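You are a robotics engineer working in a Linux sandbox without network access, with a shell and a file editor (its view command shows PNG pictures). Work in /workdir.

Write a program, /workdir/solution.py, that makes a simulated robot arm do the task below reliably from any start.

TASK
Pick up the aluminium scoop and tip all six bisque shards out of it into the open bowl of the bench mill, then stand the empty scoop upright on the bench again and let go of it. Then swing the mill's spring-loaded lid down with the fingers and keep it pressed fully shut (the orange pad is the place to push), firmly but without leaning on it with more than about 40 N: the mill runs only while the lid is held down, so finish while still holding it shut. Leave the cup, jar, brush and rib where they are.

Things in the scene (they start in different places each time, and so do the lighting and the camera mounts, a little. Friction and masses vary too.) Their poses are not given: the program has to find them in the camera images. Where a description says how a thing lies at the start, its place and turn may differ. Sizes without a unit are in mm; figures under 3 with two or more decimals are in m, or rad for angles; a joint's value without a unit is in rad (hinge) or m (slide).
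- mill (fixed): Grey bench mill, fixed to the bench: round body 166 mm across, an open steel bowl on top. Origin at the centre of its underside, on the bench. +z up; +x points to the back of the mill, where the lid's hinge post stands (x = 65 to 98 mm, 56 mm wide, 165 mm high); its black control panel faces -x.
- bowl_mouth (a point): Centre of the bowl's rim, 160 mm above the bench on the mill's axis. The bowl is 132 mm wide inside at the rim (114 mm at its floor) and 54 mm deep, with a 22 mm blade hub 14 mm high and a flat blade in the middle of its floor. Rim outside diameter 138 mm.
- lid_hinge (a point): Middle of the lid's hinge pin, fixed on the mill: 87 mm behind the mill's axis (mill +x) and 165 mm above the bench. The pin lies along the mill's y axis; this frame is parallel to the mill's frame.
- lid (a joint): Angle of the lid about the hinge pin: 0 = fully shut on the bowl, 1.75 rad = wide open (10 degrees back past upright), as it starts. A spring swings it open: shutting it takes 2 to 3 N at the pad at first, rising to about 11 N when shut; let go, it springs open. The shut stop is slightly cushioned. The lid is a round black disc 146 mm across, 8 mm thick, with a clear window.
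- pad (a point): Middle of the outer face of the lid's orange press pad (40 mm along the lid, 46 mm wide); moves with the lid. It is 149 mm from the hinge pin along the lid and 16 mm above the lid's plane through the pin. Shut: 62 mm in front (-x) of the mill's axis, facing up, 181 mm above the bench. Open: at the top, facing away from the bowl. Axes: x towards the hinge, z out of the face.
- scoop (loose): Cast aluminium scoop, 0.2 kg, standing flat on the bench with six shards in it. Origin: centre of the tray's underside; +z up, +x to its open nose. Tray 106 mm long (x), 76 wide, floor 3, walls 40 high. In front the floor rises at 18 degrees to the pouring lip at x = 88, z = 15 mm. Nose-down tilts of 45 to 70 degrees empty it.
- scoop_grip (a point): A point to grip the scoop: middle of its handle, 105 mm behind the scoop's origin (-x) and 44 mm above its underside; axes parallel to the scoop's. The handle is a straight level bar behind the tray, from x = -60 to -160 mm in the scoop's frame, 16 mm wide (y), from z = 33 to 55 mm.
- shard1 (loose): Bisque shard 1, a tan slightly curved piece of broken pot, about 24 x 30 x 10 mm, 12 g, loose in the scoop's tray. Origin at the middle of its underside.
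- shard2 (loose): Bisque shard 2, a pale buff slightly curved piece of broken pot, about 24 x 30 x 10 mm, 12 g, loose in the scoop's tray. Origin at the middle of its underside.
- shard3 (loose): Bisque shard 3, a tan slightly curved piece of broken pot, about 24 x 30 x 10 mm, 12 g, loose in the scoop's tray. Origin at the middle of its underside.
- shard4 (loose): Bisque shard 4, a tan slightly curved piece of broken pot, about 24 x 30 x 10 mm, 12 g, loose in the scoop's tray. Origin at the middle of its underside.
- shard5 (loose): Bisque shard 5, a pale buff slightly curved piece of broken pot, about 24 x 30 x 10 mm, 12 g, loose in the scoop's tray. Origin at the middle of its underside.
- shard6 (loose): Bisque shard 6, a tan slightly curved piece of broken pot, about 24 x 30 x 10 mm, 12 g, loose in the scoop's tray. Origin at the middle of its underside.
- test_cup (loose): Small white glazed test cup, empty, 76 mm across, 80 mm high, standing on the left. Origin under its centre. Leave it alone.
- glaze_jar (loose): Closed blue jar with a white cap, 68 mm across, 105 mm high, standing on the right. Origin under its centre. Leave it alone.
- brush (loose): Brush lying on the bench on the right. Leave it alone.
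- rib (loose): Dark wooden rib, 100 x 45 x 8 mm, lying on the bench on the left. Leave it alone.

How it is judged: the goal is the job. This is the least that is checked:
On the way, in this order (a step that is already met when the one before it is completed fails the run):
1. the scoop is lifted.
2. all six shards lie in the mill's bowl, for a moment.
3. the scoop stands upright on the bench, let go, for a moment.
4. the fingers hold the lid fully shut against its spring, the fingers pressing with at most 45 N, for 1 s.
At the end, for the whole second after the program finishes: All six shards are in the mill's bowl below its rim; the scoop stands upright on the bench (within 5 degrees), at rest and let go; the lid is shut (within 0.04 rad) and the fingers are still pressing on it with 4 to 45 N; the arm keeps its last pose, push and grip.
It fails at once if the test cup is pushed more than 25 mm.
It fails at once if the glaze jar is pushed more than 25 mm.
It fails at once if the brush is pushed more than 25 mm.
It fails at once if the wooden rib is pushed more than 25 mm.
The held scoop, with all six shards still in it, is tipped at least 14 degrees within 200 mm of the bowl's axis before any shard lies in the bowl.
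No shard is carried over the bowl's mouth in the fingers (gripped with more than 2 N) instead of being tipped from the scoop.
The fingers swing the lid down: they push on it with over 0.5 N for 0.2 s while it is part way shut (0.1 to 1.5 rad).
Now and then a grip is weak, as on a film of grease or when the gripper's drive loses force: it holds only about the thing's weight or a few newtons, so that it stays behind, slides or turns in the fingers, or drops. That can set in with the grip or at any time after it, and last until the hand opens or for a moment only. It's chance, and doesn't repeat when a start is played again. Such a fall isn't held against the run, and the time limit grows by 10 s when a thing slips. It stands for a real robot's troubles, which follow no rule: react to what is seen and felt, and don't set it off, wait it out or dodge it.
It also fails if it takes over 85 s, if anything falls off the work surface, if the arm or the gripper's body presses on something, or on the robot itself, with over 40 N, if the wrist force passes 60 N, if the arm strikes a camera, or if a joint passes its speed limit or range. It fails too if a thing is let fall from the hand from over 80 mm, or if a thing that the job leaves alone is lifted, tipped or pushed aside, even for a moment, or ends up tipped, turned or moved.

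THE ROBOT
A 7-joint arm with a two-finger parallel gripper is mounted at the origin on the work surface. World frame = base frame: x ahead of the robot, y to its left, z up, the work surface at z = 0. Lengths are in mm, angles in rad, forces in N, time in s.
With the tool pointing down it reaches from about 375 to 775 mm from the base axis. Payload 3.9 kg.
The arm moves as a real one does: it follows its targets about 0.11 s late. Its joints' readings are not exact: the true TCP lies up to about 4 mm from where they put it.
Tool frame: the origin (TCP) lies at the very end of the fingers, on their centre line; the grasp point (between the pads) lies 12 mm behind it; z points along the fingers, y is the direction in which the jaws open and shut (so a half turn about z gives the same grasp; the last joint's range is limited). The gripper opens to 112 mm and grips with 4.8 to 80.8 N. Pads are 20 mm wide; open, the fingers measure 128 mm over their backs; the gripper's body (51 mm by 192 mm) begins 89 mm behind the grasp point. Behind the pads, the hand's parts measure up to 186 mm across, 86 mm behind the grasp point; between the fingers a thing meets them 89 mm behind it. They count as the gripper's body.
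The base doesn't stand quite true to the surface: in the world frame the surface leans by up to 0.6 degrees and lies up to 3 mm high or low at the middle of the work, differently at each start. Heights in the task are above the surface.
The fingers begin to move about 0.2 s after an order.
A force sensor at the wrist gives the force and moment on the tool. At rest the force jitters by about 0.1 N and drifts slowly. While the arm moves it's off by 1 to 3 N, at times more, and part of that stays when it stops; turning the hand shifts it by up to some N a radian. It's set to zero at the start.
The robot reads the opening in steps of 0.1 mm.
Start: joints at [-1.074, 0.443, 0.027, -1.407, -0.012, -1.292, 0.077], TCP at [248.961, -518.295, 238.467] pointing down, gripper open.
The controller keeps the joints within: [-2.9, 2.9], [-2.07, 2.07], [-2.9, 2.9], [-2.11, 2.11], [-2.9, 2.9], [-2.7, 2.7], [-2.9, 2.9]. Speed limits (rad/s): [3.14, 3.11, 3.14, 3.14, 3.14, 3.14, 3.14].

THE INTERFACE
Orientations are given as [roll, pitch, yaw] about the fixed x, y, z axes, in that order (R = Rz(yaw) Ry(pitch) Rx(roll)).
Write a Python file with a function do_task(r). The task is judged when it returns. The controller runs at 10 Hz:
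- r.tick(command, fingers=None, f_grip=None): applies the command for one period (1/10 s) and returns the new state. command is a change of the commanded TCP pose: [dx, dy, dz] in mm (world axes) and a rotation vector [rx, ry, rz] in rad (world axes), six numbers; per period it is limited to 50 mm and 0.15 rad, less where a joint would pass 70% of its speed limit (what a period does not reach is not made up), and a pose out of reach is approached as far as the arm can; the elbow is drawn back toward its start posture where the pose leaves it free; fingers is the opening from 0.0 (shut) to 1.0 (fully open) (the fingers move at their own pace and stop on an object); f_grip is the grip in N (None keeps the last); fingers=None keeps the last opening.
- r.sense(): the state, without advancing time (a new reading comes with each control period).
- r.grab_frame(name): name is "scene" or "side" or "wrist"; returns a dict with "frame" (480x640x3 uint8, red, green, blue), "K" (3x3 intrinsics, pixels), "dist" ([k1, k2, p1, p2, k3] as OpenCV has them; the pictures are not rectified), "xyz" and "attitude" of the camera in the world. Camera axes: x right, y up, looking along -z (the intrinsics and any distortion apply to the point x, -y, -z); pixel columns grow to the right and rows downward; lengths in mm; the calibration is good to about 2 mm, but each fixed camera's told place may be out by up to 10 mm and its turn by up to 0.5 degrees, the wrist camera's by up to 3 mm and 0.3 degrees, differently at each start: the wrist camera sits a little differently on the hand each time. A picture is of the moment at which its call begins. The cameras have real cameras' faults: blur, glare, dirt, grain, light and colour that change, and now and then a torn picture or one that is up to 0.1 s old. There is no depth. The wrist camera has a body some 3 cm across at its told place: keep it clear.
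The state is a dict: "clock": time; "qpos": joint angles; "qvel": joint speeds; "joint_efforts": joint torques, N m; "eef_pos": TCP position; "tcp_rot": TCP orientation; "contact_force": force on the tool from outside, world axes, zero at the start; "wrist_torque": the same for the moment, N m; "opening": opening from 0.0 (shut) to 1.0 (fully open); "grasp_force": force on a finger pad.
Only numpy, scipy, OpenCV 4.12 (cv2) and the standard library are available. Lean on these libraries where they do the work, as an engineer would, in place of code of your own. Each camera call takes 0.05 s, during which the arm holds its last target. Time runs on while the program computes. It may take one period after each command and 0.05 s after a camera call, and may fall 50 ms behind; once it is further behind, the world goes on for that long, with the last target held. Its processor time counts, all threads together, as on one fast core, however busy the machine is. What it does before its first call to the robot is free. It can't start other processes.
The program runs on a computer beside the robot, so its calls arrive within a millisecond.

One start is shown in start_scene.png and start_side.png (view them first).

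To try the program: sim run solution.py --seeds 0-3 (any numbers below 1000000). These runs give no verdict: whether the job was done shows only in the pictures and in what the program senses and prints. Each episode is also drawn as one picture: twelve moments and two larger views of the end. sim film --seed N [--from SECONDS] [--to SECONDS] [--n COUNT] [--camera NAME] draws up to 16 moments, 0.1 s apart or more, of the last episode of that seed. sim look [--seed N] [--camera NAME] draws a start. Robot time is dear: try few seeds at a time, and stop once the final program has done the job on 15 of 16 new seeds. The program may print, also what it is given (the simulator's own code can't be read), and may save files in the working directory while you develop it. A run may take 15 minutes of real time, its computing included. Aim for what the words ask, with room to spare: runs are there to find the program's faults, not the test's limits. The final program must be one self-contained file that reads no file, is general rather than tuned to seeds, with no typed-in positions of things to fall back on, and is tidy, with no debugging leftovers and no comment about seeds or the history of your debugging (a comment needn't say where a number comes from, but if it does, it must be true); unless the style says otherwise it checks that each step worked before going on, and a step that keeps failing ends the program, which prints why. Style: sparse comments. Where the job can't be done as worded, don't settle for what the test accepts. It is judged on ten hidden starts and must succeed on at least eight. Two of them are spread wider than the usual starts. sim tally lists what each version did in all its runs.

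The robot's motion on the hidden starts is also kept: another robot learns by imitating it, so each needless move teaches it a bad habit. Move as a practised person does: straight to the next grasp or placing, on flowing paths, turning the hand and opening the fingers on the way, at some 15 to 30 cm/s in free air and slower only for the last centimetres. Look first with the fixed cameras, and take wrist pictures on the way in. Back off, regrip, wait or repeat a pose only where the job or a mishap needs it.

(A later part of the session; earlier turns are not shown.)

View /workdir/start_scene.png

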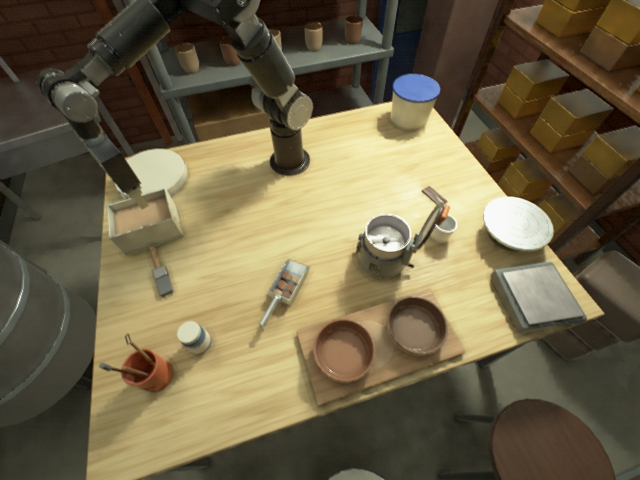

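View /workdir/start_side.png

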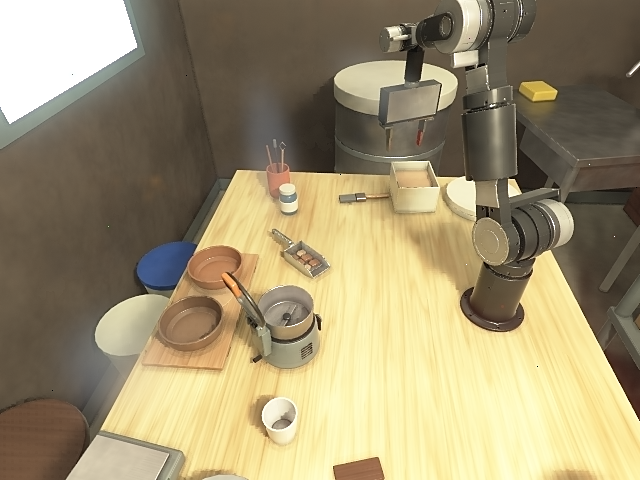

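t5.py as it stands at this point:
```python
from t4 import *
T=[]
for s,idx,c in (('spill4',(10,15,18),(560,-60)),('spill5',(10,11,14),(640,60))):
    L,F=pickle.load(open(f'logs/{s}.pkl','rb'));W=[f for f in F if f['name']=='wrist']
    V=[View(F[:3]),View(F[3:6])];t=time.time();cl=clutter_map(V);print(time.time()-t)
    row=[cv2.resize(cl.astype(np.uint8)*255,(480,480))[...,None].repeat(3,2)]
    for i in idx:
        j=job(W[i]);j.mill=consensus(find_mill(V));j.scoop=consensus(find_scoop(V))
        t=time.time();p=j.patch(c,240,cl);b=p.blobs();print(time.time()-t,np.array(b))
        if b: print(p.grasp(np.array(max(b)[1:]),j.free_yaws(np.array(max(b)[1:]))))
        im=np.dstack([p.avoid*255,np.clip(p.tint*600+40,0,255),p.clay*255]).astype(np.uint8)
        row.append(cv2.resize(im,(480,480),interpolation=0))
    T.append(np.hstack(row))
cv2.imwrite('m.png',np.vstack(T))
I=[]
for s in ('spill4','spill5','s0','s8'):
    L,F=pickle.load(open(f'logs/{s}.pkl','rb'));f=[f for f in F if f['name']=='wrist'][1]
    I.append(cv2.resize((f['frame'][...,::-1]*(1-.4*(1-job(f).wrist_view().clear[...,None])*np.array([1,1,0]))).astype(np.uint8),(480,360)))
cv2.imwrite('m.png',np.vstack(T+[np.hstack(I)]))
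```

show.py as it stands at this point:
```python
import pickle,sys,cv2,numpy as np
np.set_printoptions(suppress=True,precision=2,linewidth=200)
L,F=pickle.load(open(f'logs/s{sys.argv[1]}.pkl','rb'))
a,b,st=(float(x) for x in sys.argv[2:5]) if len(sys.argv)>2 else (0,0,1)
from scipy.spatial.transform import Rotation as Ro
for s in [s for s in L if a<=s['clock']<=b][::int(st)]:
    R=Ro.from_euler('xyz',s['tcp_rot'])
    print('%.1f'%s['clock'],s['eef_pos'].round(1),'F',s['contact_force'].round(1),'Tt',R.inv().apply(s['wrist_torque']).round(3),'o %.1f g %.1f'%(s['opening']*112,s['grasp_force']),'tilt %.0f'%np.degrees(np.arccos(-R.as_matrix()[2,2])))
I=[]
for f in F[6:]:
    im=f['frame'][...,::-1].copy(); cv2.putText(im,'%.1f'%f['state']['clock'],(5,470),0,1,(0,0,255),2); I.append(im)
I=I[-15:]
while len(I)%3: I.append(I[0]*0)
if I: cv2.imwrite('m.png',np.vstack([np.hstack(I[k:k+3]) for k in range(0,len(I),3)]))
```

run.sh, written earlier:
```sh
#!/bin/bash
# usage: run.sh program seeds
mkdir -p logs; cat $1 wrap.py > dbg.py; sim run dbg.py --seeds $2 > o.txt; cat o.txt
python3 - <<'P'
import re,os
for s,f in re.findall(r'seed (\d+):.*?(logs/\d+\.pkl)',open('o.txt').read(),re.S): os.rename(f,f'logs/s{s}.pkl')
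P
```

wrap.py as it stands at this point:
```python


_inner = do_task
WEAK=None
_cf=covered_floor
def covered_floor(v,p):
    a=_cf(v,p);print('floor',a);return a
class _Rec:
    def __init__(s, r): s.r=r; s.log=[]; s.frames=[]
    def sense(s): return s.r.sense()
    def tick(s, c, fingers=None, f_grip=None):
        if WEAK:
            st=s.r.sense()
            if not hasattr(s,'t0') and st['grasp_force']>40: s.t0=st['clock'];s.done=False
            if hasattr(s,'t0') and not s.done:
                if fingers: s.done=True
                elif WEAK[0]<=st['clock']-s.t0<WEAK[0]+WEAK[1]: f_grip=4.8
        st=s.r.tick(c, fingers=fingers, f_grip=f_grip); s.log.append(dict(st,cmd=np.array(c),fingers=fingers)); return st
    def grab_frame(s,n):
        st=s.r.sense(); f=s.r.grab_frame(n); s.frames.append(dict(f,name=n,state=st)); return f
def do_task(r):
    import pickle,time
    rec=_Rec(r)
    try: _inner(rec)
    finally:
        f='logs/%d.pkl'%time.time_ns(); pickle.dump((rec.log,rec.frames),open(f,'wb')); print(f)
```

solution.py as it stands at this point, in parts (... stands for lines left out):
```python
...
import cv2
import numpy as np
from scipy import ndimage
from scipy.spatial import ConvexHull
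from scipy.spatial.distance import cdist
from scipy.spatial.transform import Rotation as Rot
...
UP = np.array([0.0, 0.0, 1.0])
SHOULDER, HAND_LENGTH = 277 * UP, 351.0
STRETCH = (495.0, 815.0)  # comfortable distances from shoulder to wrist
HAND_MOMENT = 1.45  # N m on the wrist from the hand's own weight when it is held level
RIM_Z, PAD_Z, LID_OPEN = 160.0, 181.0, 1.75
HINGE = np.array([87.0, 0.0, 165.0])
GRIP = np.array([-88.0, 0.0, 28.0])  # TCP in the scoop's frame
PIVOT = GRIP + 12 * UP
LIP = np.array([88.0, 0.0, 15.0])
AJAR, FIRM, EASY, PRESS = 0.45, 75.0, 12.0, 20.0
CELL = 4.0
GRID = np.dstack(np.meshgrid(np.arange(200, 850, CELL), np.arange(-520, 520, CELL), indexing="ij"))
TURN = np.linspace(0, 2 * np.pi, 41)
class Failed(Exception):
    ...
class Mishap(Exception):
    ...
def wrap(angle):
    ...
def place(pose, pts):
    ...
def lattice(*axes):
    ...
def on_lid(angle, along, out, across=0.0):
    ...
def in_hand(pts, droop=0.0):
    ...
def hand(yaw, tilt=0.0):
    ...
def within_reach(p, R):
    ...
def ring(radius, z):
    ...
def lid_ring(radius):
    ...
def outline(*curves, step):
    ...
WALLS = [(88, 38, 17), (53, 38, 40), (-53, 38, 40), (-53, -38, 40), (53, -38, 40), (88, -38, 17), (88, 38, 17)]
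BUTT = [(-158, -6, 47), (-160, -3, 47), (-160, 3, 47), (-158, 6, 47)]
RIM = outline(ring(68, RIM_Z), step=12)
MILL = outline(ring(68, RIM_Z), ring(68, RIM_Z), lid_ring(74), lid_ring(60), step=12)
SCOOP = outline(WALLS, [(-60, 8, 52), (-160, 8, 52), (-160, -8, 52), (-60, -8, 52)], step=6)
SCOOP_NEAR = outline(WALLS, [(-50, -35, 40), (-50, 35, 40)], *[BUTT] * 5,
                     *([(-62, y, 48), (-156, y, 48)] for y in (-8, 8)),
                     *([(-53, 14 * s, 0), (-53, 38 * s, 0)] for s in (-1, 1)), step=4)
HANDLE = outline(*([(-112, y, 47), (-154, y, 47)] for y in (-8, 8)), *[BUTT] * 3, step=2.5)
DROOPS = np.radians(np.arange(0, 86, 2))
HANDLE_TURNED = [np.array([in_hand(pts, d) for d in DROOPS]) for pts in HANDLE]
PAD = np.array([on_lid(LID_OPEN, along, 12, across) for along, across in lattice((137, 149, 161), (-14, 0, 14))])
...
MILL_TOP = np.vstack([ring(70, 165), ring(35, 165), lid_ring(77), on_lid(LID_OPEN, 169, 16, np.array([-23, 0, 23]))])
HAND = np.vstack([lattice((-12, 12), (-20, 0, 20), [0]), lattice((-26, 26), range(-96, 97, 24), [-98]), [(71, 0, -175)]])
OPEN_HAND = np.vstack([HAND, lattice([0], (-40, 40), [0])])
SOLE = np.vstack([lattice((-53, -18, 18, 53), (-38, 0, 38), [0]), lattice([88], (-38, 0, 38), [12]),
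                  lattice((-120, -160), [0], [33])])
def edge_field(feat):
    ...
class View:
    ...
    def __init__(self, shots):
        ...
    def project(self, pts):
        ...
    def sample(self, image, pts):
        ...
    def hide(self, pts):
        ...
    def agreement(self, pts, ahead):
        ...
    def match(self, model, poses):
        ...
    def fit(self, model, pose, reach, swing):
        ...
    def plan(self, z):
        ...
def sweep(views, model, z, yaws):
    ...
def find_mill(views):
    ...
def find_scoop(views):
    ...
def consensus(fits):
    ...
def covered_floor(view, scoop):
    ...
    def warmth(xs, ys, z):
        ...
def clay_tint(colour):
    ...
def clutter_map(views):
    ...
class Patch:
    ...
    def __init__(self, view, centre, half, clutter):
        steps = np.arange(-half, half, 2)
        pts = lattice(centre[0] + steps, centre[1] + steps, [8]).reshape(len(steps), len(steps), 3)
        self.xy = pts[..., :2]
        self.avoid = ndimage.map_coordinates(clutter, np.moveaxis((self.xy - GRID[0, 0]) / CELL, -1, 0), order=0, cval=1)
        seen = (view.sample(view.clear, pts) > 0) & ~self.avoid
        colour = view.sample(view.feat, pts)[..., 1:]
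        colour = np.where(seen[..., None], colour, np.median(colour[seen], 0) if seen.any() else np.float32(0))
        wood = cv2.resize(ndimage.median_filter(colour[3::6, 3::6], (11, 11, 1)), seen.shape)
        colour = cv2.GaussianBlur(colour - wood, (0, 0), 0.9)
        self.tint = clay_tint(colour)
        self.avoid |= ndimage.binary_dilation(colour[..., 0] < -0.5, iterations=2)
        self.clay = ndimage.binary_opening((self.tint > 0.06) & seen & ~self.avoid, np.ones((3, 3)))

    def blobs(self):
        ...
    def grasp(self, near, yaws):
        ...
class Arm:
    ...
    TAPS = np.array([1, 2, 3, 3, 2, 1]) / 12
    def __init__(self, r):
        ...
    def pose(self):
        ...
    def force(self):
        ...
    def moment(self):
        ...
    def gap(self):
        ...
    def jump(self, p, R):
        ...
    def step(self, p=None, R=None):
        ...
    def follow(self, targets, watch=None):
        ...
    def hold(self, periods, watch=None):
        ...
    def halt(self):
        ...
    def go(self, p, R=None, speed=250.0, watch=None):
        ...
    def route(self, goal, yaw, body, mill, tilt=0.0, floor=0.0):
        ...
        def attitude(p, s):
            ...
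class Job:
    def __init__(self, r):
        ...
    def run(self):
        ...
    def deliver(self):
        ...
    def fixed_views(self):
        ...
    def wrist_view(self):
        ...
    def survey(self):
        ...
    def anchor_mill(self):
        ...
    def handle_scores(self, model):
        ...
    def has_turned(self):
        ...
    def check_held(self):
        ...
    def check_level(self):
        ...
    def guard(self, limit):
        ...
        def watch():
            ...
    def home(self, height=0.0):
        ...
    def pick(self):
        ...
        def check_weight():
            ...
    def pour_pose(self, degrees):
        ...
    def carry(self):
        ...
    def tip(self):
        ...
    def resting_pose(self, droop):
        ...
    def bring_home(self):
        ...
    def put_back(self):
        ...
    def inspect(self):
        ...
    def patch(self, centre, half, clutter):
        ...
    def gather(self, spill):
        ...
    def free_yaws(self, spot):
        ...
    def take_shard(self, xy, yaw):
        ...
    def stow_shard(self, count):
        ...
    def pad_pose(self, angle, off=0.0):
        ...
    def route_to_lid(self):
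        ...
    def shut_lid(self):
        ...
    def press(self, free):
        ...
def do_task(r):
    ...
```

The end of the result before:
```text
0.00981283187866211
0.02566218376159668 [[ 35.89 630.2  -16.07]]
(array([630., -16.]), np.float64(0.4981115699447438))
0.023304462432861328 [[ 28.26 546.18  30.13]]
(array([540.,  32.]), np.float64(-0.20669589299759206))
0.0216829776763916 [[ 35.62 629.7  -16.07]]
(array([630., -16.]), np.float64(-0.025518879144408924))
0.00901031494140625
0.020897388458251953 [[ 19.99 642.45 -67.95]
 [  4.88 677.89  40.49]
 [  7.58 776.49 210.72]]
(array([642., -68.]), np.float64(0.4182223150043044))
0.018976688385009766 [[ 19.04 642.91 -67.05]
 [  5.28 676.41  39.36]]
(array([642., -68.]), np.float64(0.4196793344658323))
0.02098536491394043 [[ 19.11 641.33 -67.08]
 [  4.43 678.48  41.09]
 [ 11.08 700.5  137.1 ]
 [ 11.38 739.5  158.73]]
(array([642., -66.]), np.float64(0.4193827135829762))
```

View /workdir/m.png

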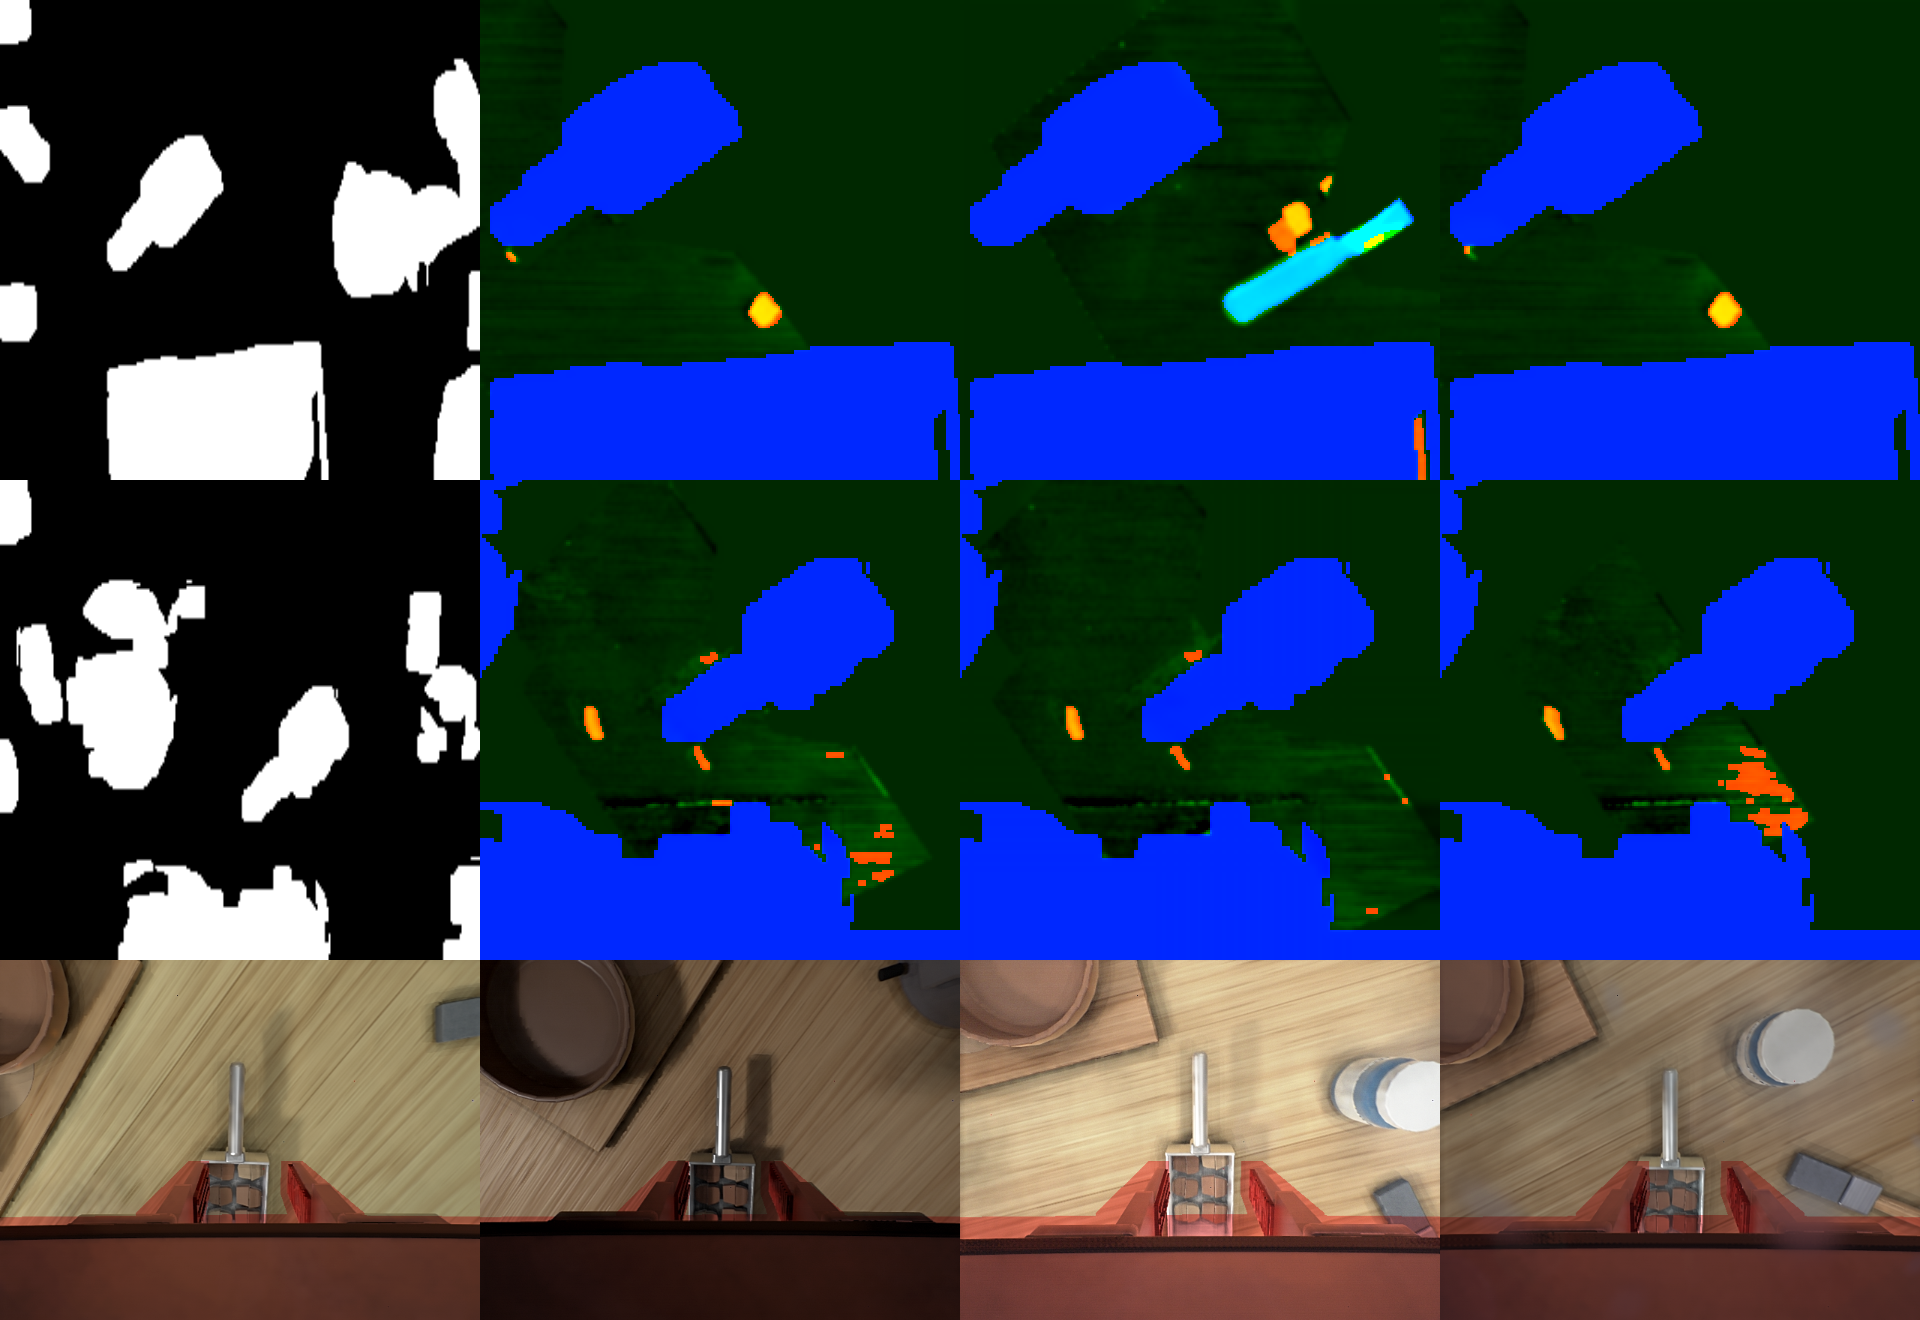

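```bash
cd /workdir; python3 - <<'E'
s=open('solution.py').read()
a=s.index("        colour = np.where(seen[..., None], colour, np.median");b=s.index("        self.tint = ")
s=s[:a]+'''        nearest = ndimage.distance_transform_edt(~seen[3::6, 3::6], return_distances=False, return_indices=True)
        wood = cv2.resize(ndimage.median_filter(colour[3::6, 3::6][tuple(nearest)], (11, 11, 1)), seen.shape)
        colour = cv2.GaussianBlur((colour - wood) * seen[..., None], (0, 0), 0.9)
'''+s[b:]
s=s.replace("(-26, 24)","(-26, 25)")
open('solution.py','w').write(s)
s=open('wrap.py').read()
s=s.replace("class _Rec:","""_bl=Patch.blobs
def _b(p):
    b=_bl(p);print('blobs',np.round(b).astype(int).tolist());return b
Patch.blobs=_b
_ts=Job.take_shard
def _t(j,*a):
    k=_ts(j,*a);print('t %.1f take'%j.arm.state['clock'],a[0].round(),round(a[1],2),k,round(j.arm.gap,1),round(j.bench,1));return k
Job.take_shard=_t
class _Rec:""")
open('wrap.py','w').write(s)
E
python3 t5.py; ./run.sh solution.py 4 "(1.8,99)"
```

```text
0.010132074356079102
0.02028656005859375 [[ 34.93 630.79 -17.65]]
(array([630., -18.]), np.float64(0.49561755523519896))
0.021852493286132812 [[ 28.41 545.5   29.99]
 [ 71.2  551.27 116.15]]
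(array([550., 116.]), np.float64(-1.1013477951637256))
0.02102518081665039 [[ 35.05 630.44 -17.48]]
(array([630., -18.]), np.float64(0.4958741449015151))
0.009621381759643555
0.022870302200317383 [[ 20.37 642.67 -67.9 ]
 [  4.81 677.46  40.54]]
(array([642., -68.]), np.float64(0.41833200825437195))
0.02270364761352539 [[ 18.99 642.91 -67.05]
 [  5.3  676.55  39.34]]
(array([642., -68.]), np.float64(0.4196793344658323))
0.021529436111450195 [[ 19.67 641.33 -67.02]
 [  4.97 679.35  41.19]]
(array([642., -66.]), np.float64(0.41947945131944125))
seed 4: ran (83.33 s, 0.47 s of it while the program computed)
  peaks (forces smoothed over 0.04 s; joint_speed as a share of its limit): {'wrist_N': 52.04, 'joint_speed': 0.43}
  printed:
    Mishap: the scoop has turned in the fingers
    floor 0
    blobs [[33, 544, 51], [20, 550, 85], [35, 626, -5]]
    t 19.2 take [628.  -5.] 0.52 True 25.0 0.8
    blobs [[6, 551, 26]]
    t 24.6 take [560.  47.] 0.88 True 11.6 0.8
    blobs [[34, 547, 50], [19, 553, 85]]
    t 30.0 take [537.  40.] -0.43 True 7.8 0.8
    blobs [[38, 517, 60], [12, 554, 29], [19, 553, 86], [36, 575, 56]]
    t 35.4 take [515.  58.] 0.64 True 23.8 0.8
    blobs [[21, 553, 86], [10, 560, 10], [35, 578, 56]]
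    t 40.5 take [579.  56.] -0.11 True 31.9 0.8
    blobs [[22, 553, 86], [10, 559, 9]]
    t 47.3 take [551.  86.] -1.42 True 21.8 0.8
    blobs [[11, 559, 9]]
    blobs [[10, 559, 9]]
    t 56.7 take [559.  11.] 1.33 True 8.8 0.8
    blobs []
    Put 6 spilt shards back into the scoop.
    floor 0
    Done: the scoop is empty and back on the bench, and the lid is held shut.
    logs/1799223612212255157.pkl
seed 4 drawn, picture: /workdir/pics/film_40_4.png
1 run
```

View /workdir/pics/film_40_4.png

```bash
cd /workdir; python3 show.py 4 13 31 1 | cut -c1-52,75-100 | awk 'NR%1==0' | head -150;  python3 - <<'E'
import pickle,numpy as np,cv2
L,F=pickle.load(open('logs/s4.pkl','rb'))
for x in L:
    if np.linalg.norm(x['contact_force'])>24: print(round(x['clock'],1),x['contact_force'].round(),x['eef_pos'].round())
W=[f for f in F if f['name']=='wrist' and f['state']['clock']>13]
W=W[:12]+W[-2:]+W[12:14]
cv2.imwrite('m.png',np.vstack([np.hstack([cv2.putText(cv2.resize(f['frame'][:380,:,::-1],None,fx=.7,fy=.7),'%.1f'%f['state']['clock'],(5,20),0,.7,(0,0,255)) for f in W[k:k+4]]) for k in (0,4,8,12)]))
E
```

View /workdir/m.png

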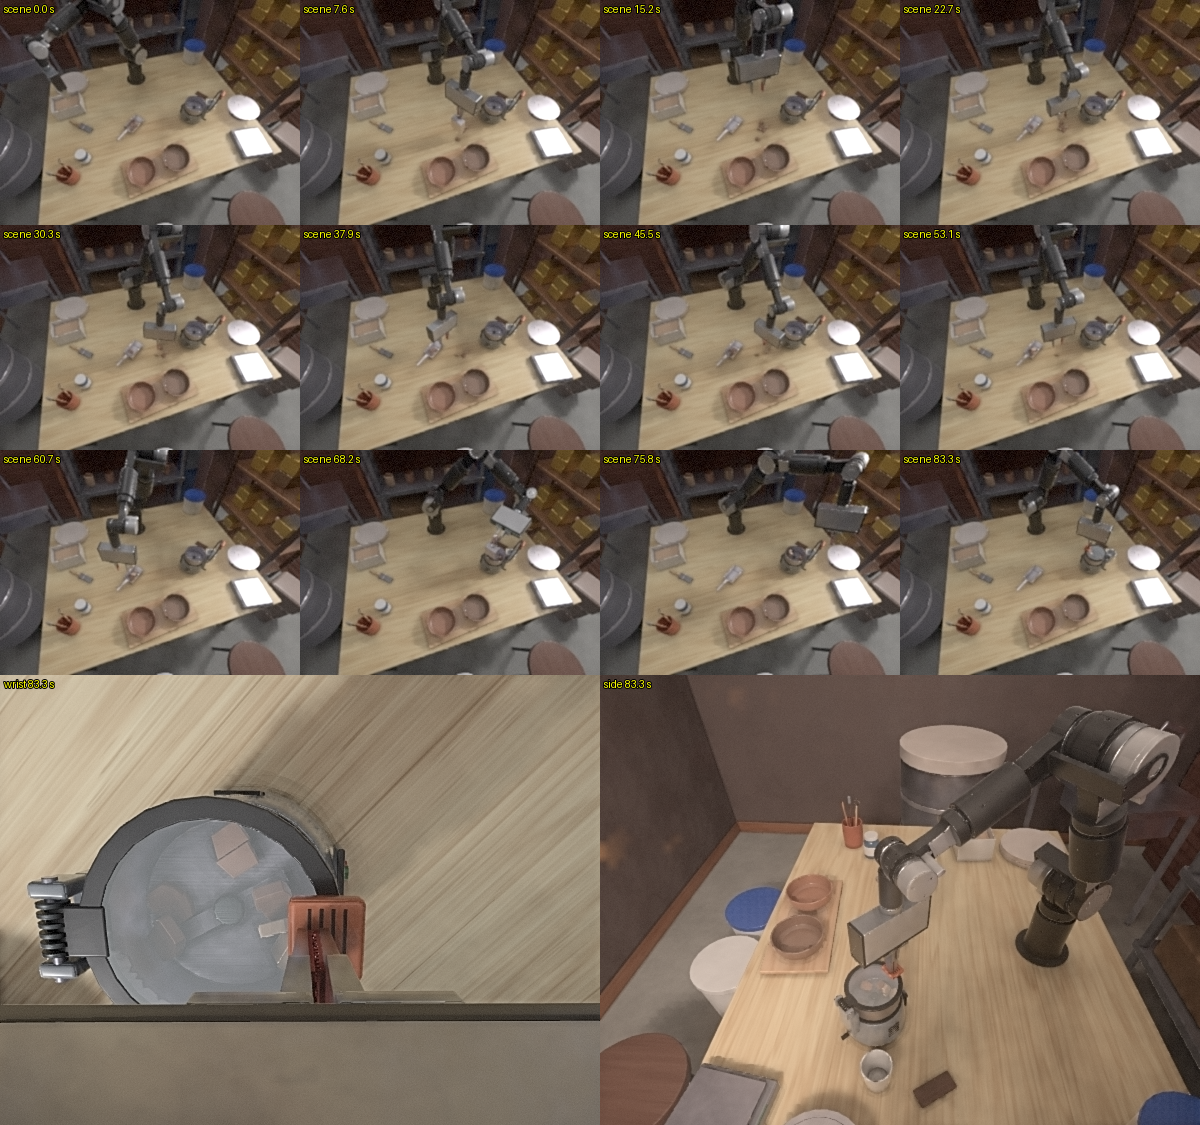

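```text
13.1 [ 531.2 -208.5  178.7] F [ 0.9 -0.2  0.5] Tt [0g 0.0 tilt 0
13.2 [ 531.5 -208.5  191.6] F [ 0.7 -0.6 -0.4] Tt [-.3 g 0.0 tilt 0
13.3 [ 530.9 -207.1  197. ] F [ 0.1 -0.3  0.5] Tt [-.3 g 0.0 tilt 0
13.4 [ 530.1 -204.3  203.6] F [ 1.1 -0.8 -0.2] Tt [-.3 g 0.0 tilt 0
13.5 [ 529.3 -195.8  212.6] F [ 0.6 -1.6 -0. ] Tt [-.3 g 0.0 tilt 0
13.6 [ 529.3 -180.8  225.5] F [ 0.4  0.2 -1.4] Tt [-.3 g 0.0 tilt 0
13.7 [ 528.9 -163.4  241. ] F [ 1.  -1.5 -0. ] Tt [-.3 g 0.0 tilt 0
13.8 [ 528.2 -144.7  257.9] F [ 2.2 -1.9 -0. ] Tt [-.3 g 0.0 tilt 0
13.9 [ 527.3 -126.   274.9] F [ 1.3 -1.5  0. ] Tt [-.3 g 0.0 tilt 0
14.0 [ 526.4 -107.3  291.9] F [ 0.7 -0.9  0.2] Tt [-.3 g 0.0 tilt 0
14.1 [525.4 -88.7 308.7] F [ 3.5  0.6 -0.5] Tt [-0.0g 0.0 tilt 0
14.2 [524.5 -70.2 325.6] F [ 2.4 -1.9  0.1] Tt [-0.0g 0.0 tilt 0
14.3 [523.6 -51.5 342.5] F [ 2.4 -1.9 -0.9] Tt [-0.0g 0.0 tilt 0
14.4 [522.7 -33.  359.1] F [ 3.9 -2.6  0.9] Tt [-0.0g 0.0 tilt 0
14.5 [521.9 -16.  374.4] F [ 3.8 -2.3  1.8] Tt [-0.0g 0.0 tilt 0
14.6 [521.2  -2.1 386.9] F [ 3.6 -0.5  1.3] Tt [ 0. g 0.0 tilt 0
14.7 [520.9   7.5 395.1] F [ 3.8 -0.7 -0.3] Tt [-0. g 0.0 tilt 0
14.9 [520.7  13.6 400. ] F [ 4.4 -1.7 -0.3] Tt [-0.0g 0.0 tilt 0
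15.0 [520.7  16.1 400.3] F [ 4.2 -1.1 -0.2] Tt [-0.0g 0.0 tilt 0
15.1 [523.8  15.7 397.8] F [ 3.3 -1.5  0.8] Tt [-0.0g 0.0 tilt 1
15.2 [528.8  13.7 385.2] F [ 4.1 -1.3 -0.7] Tt [-0.0g 0.0 tilt 1
15.3 [535.3  12.4 367.1] F [ 4.  -2.7  1. ] Tt [-0.0g 0.0 tilt 0
15.4 [543.3  11.3 346.3] F [ 4.6 -1.9  0.2] Tt [-0.0g 0.0 tilt 0
15.5 [551.9  10.2 323.6] F [ 3.5 -1.2  0.1] Tt [-0.0g 0.0 tilt 0
15.6 [560.8   8.4 300.6] F [ 3.7 -1.8  0.1] Tt [-0.0g 0.0 tilt 0
15.7 [569.6   6.8 277.6] F [ 3.7 -2.3  0.2] Tt [-0.0g 0.0 tilt 0
15.8 [578.5   5.2 254.7] F [ 4.  -2.3  0.3] Tt [-0.0g 0.0 tilt 0
15.9 [587.4   3.5 231.8] F [ 4.9 -2.2  0.5] Tt [-0.0g 0.0 tilt 0
16.0 [596.3   1.9 208.9] F [ 3.7 -1.6 -0.2] Tt [-0.0g 0.0 tilt 0
16.1 [605.    0.3 186.3] F [ 2.9 -2.7 -0.2] Tt [-0.0g 0.0 tilt 0
16.2 [612.8  -1.2 165.2] F [ 3.3 -1.6 -0.8] Tt [-0.0g 0.0 tilt 0
16.3 [618.9  -2.6 147.6] F [ 4.  -1.7 -0.5] Tt [-0.0g 0.0 tilt 0
16.4 [623.   -4.1 132.5] F [ 3.7 -1.6  0. ] Tt [-0.0g 0.0 tilt 0
16.5 [625.4  -4.5 127.6] F [ 4.1 -2.2 -0. ] Tt [-0.0g 0.0 tilt 0
16.6 [626.9  -4.9 122.4] F [ 5.5 -2.4  0.2] Tt [-0.0g 0.0 tilt 0
16.7 [626.7  -5.6 116. ] F [ 4.2 -1.7 -0.4] Tt [-0.0g 0.0 tilt 0
16.8 [627.1  -4.6 107. ] F [ 3.8 -1.1  1.4] Tt [-0.0g 0.0 tilt 0
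16.9 [627.4  -4.   95.7] F [ 5.2 -1.   0.5] Tt [-0.0g 0.0 tilt 0
17.0 [627.7  -4.   83.3] F [ 6.8 -1.1  0.6] Tt [-0.0g 0.0 tilt 0
17.1 [628.   -4.   70.2] F [ 4.4 -1.5  0.3] Tt [-0.0g 0.0 tilt 0
17.2 [628.3  -4.   56.5] F [ 5.8 -1.4  0.5] Tt [-0.0g 0.0 tilt 0
17.3 [628.4  -4.1  42.9] F [ 6.2 -0.1  0.8] Tt [-0.1g 0.0 tilt 0
17.4 [628.3  -3.4  30.6] F [ 5.8 -1.1 -0.5] Tt [-0.1g 0.0 tilt 0
17.5 [628.2  -2.3  21.3] F [ 5.4  0.3 -0.5] Tt [-0.0g 0.0 tilt 0
17.6 [628.5  -4.6  16.2] F [ 5.7 -0.9 -0.1] Tt [-0.1g 0.0 tilt 0
17.7 [628.6  -8.   13.3] F [ 6.3 -0.9 -0.1] Tt [-0.1g 0.0 tilt 0
17.8 [628.3  -7.8  11.2] F [ 5.8 -1.2  0.4] Tt [-0.1g 0.0 tilt 0
17.9 [628.   -6.6   9.4] F [ 5.7 -0.4  0.1] Tt [-0.1g 0.0 tilt 0
18.0 [627.7  -5.8   7.4] F [ 5.8 -0.8  0.5] Tt [-0.1g 0.0 tilt 0
18.1 [627.4  -5.4   5.4] F [ 6.2 -0.8  0.3] Tt [-0.1g 0.0 tilt 0
18.2 [627.1  -5.2   3.4] F [ 6. -1. -0.] Tt [-0.12  .0 tilt 0
18.3 [626.9  -5.    1.4] F [ 5.8 -1.  -0.2] Tt [-0.1g 0.0 tilt 0
18.4 [626.9  -5.    0.8] F [ 3.9  0.  18.3] Tt [ 0.7g 9.1 tilt 0
18.5 [626.9  -5.1   0.8] F [ 3.7 -0.5 15.6] Tt [ 0.6g 7.8 tilt 0
18.6 [626.8  -5.    0.9] F [ 6.2 -1.1  3.8] Tt [-0.0g 1.9 tilt 0
18.7 [626.5  -3.7   0.9] F [4.5 1.1 2. ] Tt [ 0.44  .1 tilt 0
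18.8 [627.5  -4.9   1.7] F [ 5.8 -0.9 -0.5] Tt [-0.1g 19.6 tilt 0
18.9 [628.2  -5.3   2.4] F [ 5.9 -0.8  0.1] Tt [-0.1g 19.4 tilt 0
19.0 [627.1  -5.1   3.2] F [ 5.9 -0.7  0.1] Tt [-0.1g 19.4 tilt 0
19.1 [625.4  -4.9   7.6] F [ 5.4 -0.8 -2. ] Tt [-0.1g 19.4 tilt 0
19.2 [625.9  -5.   22.1] F [ 5.  -0.8 -1. ] Tt [-0.1g 19.4 tilt 0
19.3 [626.8  -5.1  43.1] F [ 6.7 -2.1  0.7] Tt [-0.1g 19.4 tilt 0
19.4 [626.   -5.4  65.4] F [ 4.9 -1.1 -0.7] Tt [-0.1g 19.4 tilt 0
19.5 [622.5  -6.9  85.5] F [ 4.8  0.1 -0.6] Tt [-0.0g 19.4 tilt 0
19.6 [617.8 -15.3 101.6] F [7.8 0.1 2.1] Tt [-0.11  9.4 tilt 0
19.7 [603.7 -30.1 108.8] F [ 5.2 -1.2 -0.2] Tt [-0.1g 19.4 tilt 0
19.8 [586.9 -46.9 111.3] F [ 5.8 -0.5  0.9] Tt [-0.1g 19.4 tilt 0
19.9 [570.9 -64.1 111.7] F [ 6.5 -0.9  0.1] Tt [-0.1g 19.4 tilt 0
20.0 [554.6 -81.4 111.7] F [ 7.  -0.9 -0.4] Tt [-0.1g 19.4 tilt 0
20.1 [538.5 -98.6 111.5] F [ 5.9 -0.6 -0. ] Tt [-0.1g 19.4 tilt 0
20.2 [ 523.1 -115.2  110.4] F [ 6.9 -0.4  0.1] Tt [-.0 g 19.4 tilt 0
20.3 [ 509.6 -129.8  107.1] F [ 5.8 -1.7  0.3] Tt [-.0 g 19.4 tilt 0
20.4 [ 499.3 -141.2  100.4] F [ 5.8 -2.  -0.9] Tt [-.0 g 19.4 tilt 0
20.5 [ 493.8 -148.8   92.6] F [ 5.5 -1.6  1.1] Tt [-.0 g 19.4 tilt 0
20.6 [ 490.7 -152.2   80.9] F [ 5.5 -1.3  0.5] Tt [-.0 g 19.4 tilt 0
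20.7 [ 489.1 -153.    68.3] F [ 5.4 -1.2 -0.2] Tt [-.0 g 19.4 tilt 0
20.8 [ 488.1 -153.3   59. ] F [ 5.5 -1.1 -0.3] Tt [-.0 g 19.4 tilt 0
20.9 [ 487.7 -153.9   54.3] F [ 5.4 -1.  -0.4] Tt [-.8 g 0.0 tilt 0
21.0 [ 487.4 -154.6   53.1] F [ 5.1 -0.6  0. ] Tt [-.7 g 0.0 tilt 0
21.1 [ 486.9 -155.2   53.2] F [ 6.1 -0.9  0.2] Tt [-.7 g 0.0 tilt 0
21.2 [ 483.4 -154.    56.5] F [ 5.3 -0.5 -1.6] Tt [-.3 g 0.0 tilt 1
21.3 [ 484.8 -152.8   69.6] F [ 6.3 -0.9 -0.5] Tt [-.3 g 0.0 tilt 0
21.4 [ 487.1 -149.6   86.5] F [ 5.9 -1.   0.2] Tt [-.3 g 0.0 tilt 0
21.5 [ 489.8 -141.9  102.6] F [ 5.1 -1.4  0.2] Tt [-.3 g 0.0 tilt 0
21.6 [ 494.  -128.4  114.8] F [ 5.7 -2.6  1.2] Tt [-.3 g 0.0 tilt 0
21.7 [ 499.6 -109.3  121.3] F [ 4.2 -1.8  0.4] Tt [-.3 g 0.0 tilt 0
21.8 [506.1 -86.3 124.4] F [ 4.5 -1.  -0.6] Tt [-0.1g 0.0 tilt 0
21.9 [513.7 -61.8 127.5] F [ 3.5 -0.7  1.6] Tt [-0.0g 0.0 tilt 0
22.0 [520.8 -37.1 128.5] F [5.4 0.3 0.5] Tt [-0.08  .0 tilt 0
22.1 [527.5 -12.6 128.6] F [ 4.2 -1.1 -0.3] Tt [-0.0g 0.0 tilt 0
22.2 [533.7   9.9 128.5] F [ 5.8 -0.1 -1.1] Tt [-0.0g 0.0 tilt 0
22.3 [538.6  28.5 128.4] F [ 5.1 -0.9 -0.5] Tt [-0.0g 0.0 tilt 0
22.5 [542.4  43.1 127.9] F [ 4.  -0.8 -0.1] Tt [-0.0g 0.0 tilt 0
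22.6 [543.7  46.8 126.7] F [ 4.8 -1.2  0. ] Tt [-0.0g 0.0 tilt 0
22.7 [543.6  48.  123.9] F [ 4.6 -2.  -0.2] Tt [-0.0g 0.0 tilt 0
22.8 [545.6  51.3 120.4] F [ 3.9 -0.6  1.2] Tt [-0.0g 0.0 tilt 0
22.9 [548.6  52.3 115.1] F [ 5.2 -2.1  0.4] Tt [-0.0g 0.0 tilt 0
23.0 [550.1  51.8 107.5] F [ 5.2 -1.7  0.3] Tt [-0.0g 0.0 tilt 0
23.1 [551.8  51.3  99.2] F [ 4.9 -1.3 -0.3] Tt [-0.1g 0.0 tilt 0
23.2 [553.6  50.8  90.8] F [ 5.9 -0.6 -0.1] Tt [-0.1g 0.0 tilt 0
23.3 [555.4  50.3  82.4] F [ 6.6 -0.   0.2] Tt [-0.1g 0.0 tilt 0
23.4 [557.2  49.8  74. ] F [ 6.4 -0.7 -0.2] Tt [-0.1g 0.0 tilt 0
23.5 [559.   49.3  65.1] F [ 6.3 -0.6  0.2] Tt [-0.1g 0.0 tilt 0
23.6 [560.4  49.   55.2] F [ 6.8 -0.1 -0.7] Tt [-0.1g 0.0 tilt 0
23.7 [561.4  48.6  44.1] F [ 6.2 -0.1  0.6] Tt [-0.1g 0.0 tilt 0
23.8 [561.6  48.4  31.9] F [ 7.4 -0.3  0.2] Tt [-0.1g 0.0 tilt 0
23.9 [560.9  48.9  20.6] F [6.8 0.1 0.1] Tt [-0.14  .0 tilt 0
24.0 [560.6  48.5  12.6] F [ 6.6  0.3 -0.7] Tt [-0.1g 0.0 tilt 0
24.1 [561.   46.2   9.5] F [ 3.7  6.9 27.6] Tt [2.064.1 tilt 0
24.2 [561.   46.1   9.1] F [ 4.8  6.6 27.3] Tt [1.723.7 tilt 0
24.3 [560.8  46.2   9.2] F [ 6.5  5.8 23. ] Tt [1.211.5 tilt 0
24.4 [558.9  45.3   9.9] F [6.2 2.1 7. ] Tt [ 0.36  .0 tilt 0
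24.5 [556.6  43.6  14. ] F [ 7.   0.2 -1.9] Tt [-0.1g 0.0 tilt 1
24.6 [556.6  43.9  27.1] F [ 6.3  1.4 -1.6] Tt [-0.1g 0.0 tilt 1
24.7 [558.   44.3  46.4] F [ 7.2  1.7 -1.1] Tt [-0.1 0.0 tilt 0
24.8 [557.7  43.5  66.9] F [7.9 0.7 0.9] Tt [-0.17  0 tilt 0
24.9 [555.6  40.8  85.3] F [6.7 1.1 0.9] Tt [-0.12  0 tilt 0
25.0 [552.7  30.8  99.6] F [ 6.4 -0.2  0.6] Tt [-0.1 0.0 tilt 0
25.1 [548.5  13.7 108.4] F [ 7.8 -0.1  0.5] Tt [-0.1 0.0 tilt 0
25.2 [538.3  -6.7 111. ] F [7.  0.8 0.3] Tt [-0.15  0 tilt 0
25.3 [527.8 -28.4 111.2] F [ 6.9  1.5 -0.5] Tt [-0.1 0.0 tilt 0
25.4 [518.3 -50.3 111.1] F [7.1 0.7 0.1] Tt [-0.14  0 tilt 0
25.5 [508.9 -72.  111. ] F [ 5.6  0.3 -1.1] Tt [-0.1 0.0 tilt 0
25.6 [499.9 -92.9 109.9] F [ 7.3 -0.9 -0.4] Tt [-0.1 0.0 tilt 0
25.7 [ 492.  -111.4  106.6] F [ 6.7 -0.6 -0.9] Tt [-4 g 0.0 tilt 0
25.8 [ 486.8 -125.9  102.4] F [ 5.9 -0.9  1.3] Tt [-4 g 0.0 tilt 0
25.9 [ 483.4 -135.1   92.8] F [ 6.3 -0.7  0.9] Tt [-4 g 0.0 tilt 1
26.0 [ 480.4 -139.    79.1] F [ 6.  -0.6  0.2] Tt [-4 g 0.0 tilt 0
26.1 [ 478.9 -140.    66.5] F [ 6.5  0.2 -0.8] Tt [-4 g 0.0 tilt 0
26.2 [ 478.2 -140.3   58.1] F [ 6.9  0.3 -0.2] Tt [-4 g 0.0 tilt 0
26.3 [ 478.  -140.8   53.9] F [ 6.7  0.3 -0.7] Tt [-2 g 0.0 tilt 0
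26.4 [ 477.9 -141.4   53. ] F [ 6.2  0.4 -0.1] Tt [-.1 g 0.0 tilt 0
26.5 [ 477.4 -142.    53.1] F [ 7.3  0.2 -0. ] Tt [-.5 g 0.0 tilt 0
26.6 [ 473.6 -141.6   56.6] F [ 6.5 -0.1 -1.4] Tt [-.0 g 0.0 tilt 1
26.7 [ 475.  -140.7   69.8] F [ 7.7  0.3 -0.5] Tt [-.8 g 0.0 tilt 0
26.8 [ 477.5 -137.5   86.6] F [ 7.3 -0.8 -0.8] Tt [-.3 g 0.0 tilt 0
26.9 [ 480.8 -130.3  102.7] F [5.8 0.5 1.1] Tt [-0.1g 0.0 tilt 0
27.0 [ 486.  -117.5  114.9] F [6.4 0.2 1.3] Tt [-0.1g 0.0 tilt 0
27.1 [492.7 -99.6 121.6] F [ 5.9 -0.1 -0.3] Tt [-0.1g 0.0 tilt 0
27.2 [501.3 -78.2 126.7] F [ 5.   0.9 -0.2] Tt [-0.1g 0.0 tilt 0
27.3 [510.  -55.3 128.5] F [ 4.3 -0.8  0.8] Tt [-0.1g 0.0 tilt 0
27.4 [518.2 -32.2 128.6] F [ 5.7 -0.3 -0.9] Tt [-0.1g 0.0 tilt 0
27.5 [526.4  -9.5 128.5] F [ 5.5 -1.4 -0.6] Tt [-0.0g 0.0 tilt 0
27.6 [533.9  11.4 128.4] F [ 3.6 -0.5  0.5] Tt [-0.0g 0.0 tilt 0
27.7 [539.9  28.7 128.2] F [ 4.1 -1.3  0.1] Tt [-0.0g 0.0 tilt 0
27.8 [544.6  42.3 127.8] F [ 4.  -1.8  0.8] Tt [-0.0g 0.0 tilt 0
27.9 [545.8  46.2 127. ] F [ 4.7 -1.1  1. ] Tt [-0.0g 0.0 tilt 0
28.0 [545.3  48.  124.3] F [ 3.3 -1.3 -0.3] Tt [-0.0g 0.0 tilt 0
28.1 [547.6  48.  119.9] F [ 4.8 -0.9  0.9] Tt [-0.0g 0.0 tilt 1
28.2 [546.7  46.7 111. ] F [ 2.9 -1.4  0.4] Tt [-0.0g 0.0 tilt 1
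10.1 [ 7. -5. 26.] [ 480. -137.  150.]
24.1 [ 4.  7. 28.] [561.  46.  10.]
24.2 [ 5.  7. 27.] [561.  46.   9.]
24.3 [ 7.  6. 23.] [561.  46.   9.]
34.9 [ 4.  1. 33.] [516.  57.   2.]
35.0 [ 7.  0. 30.] [516.  57.   2.]
40.1 [-6.  1. 32.] [579.  55.   1.]
46.8 [-7.  4. 35.] [551.  86.   1.]
46.9 [-10.   6.  53.] [551.  86.   1.]
82.0 [-8.  6. 24.] [478. 261. 182.]
```

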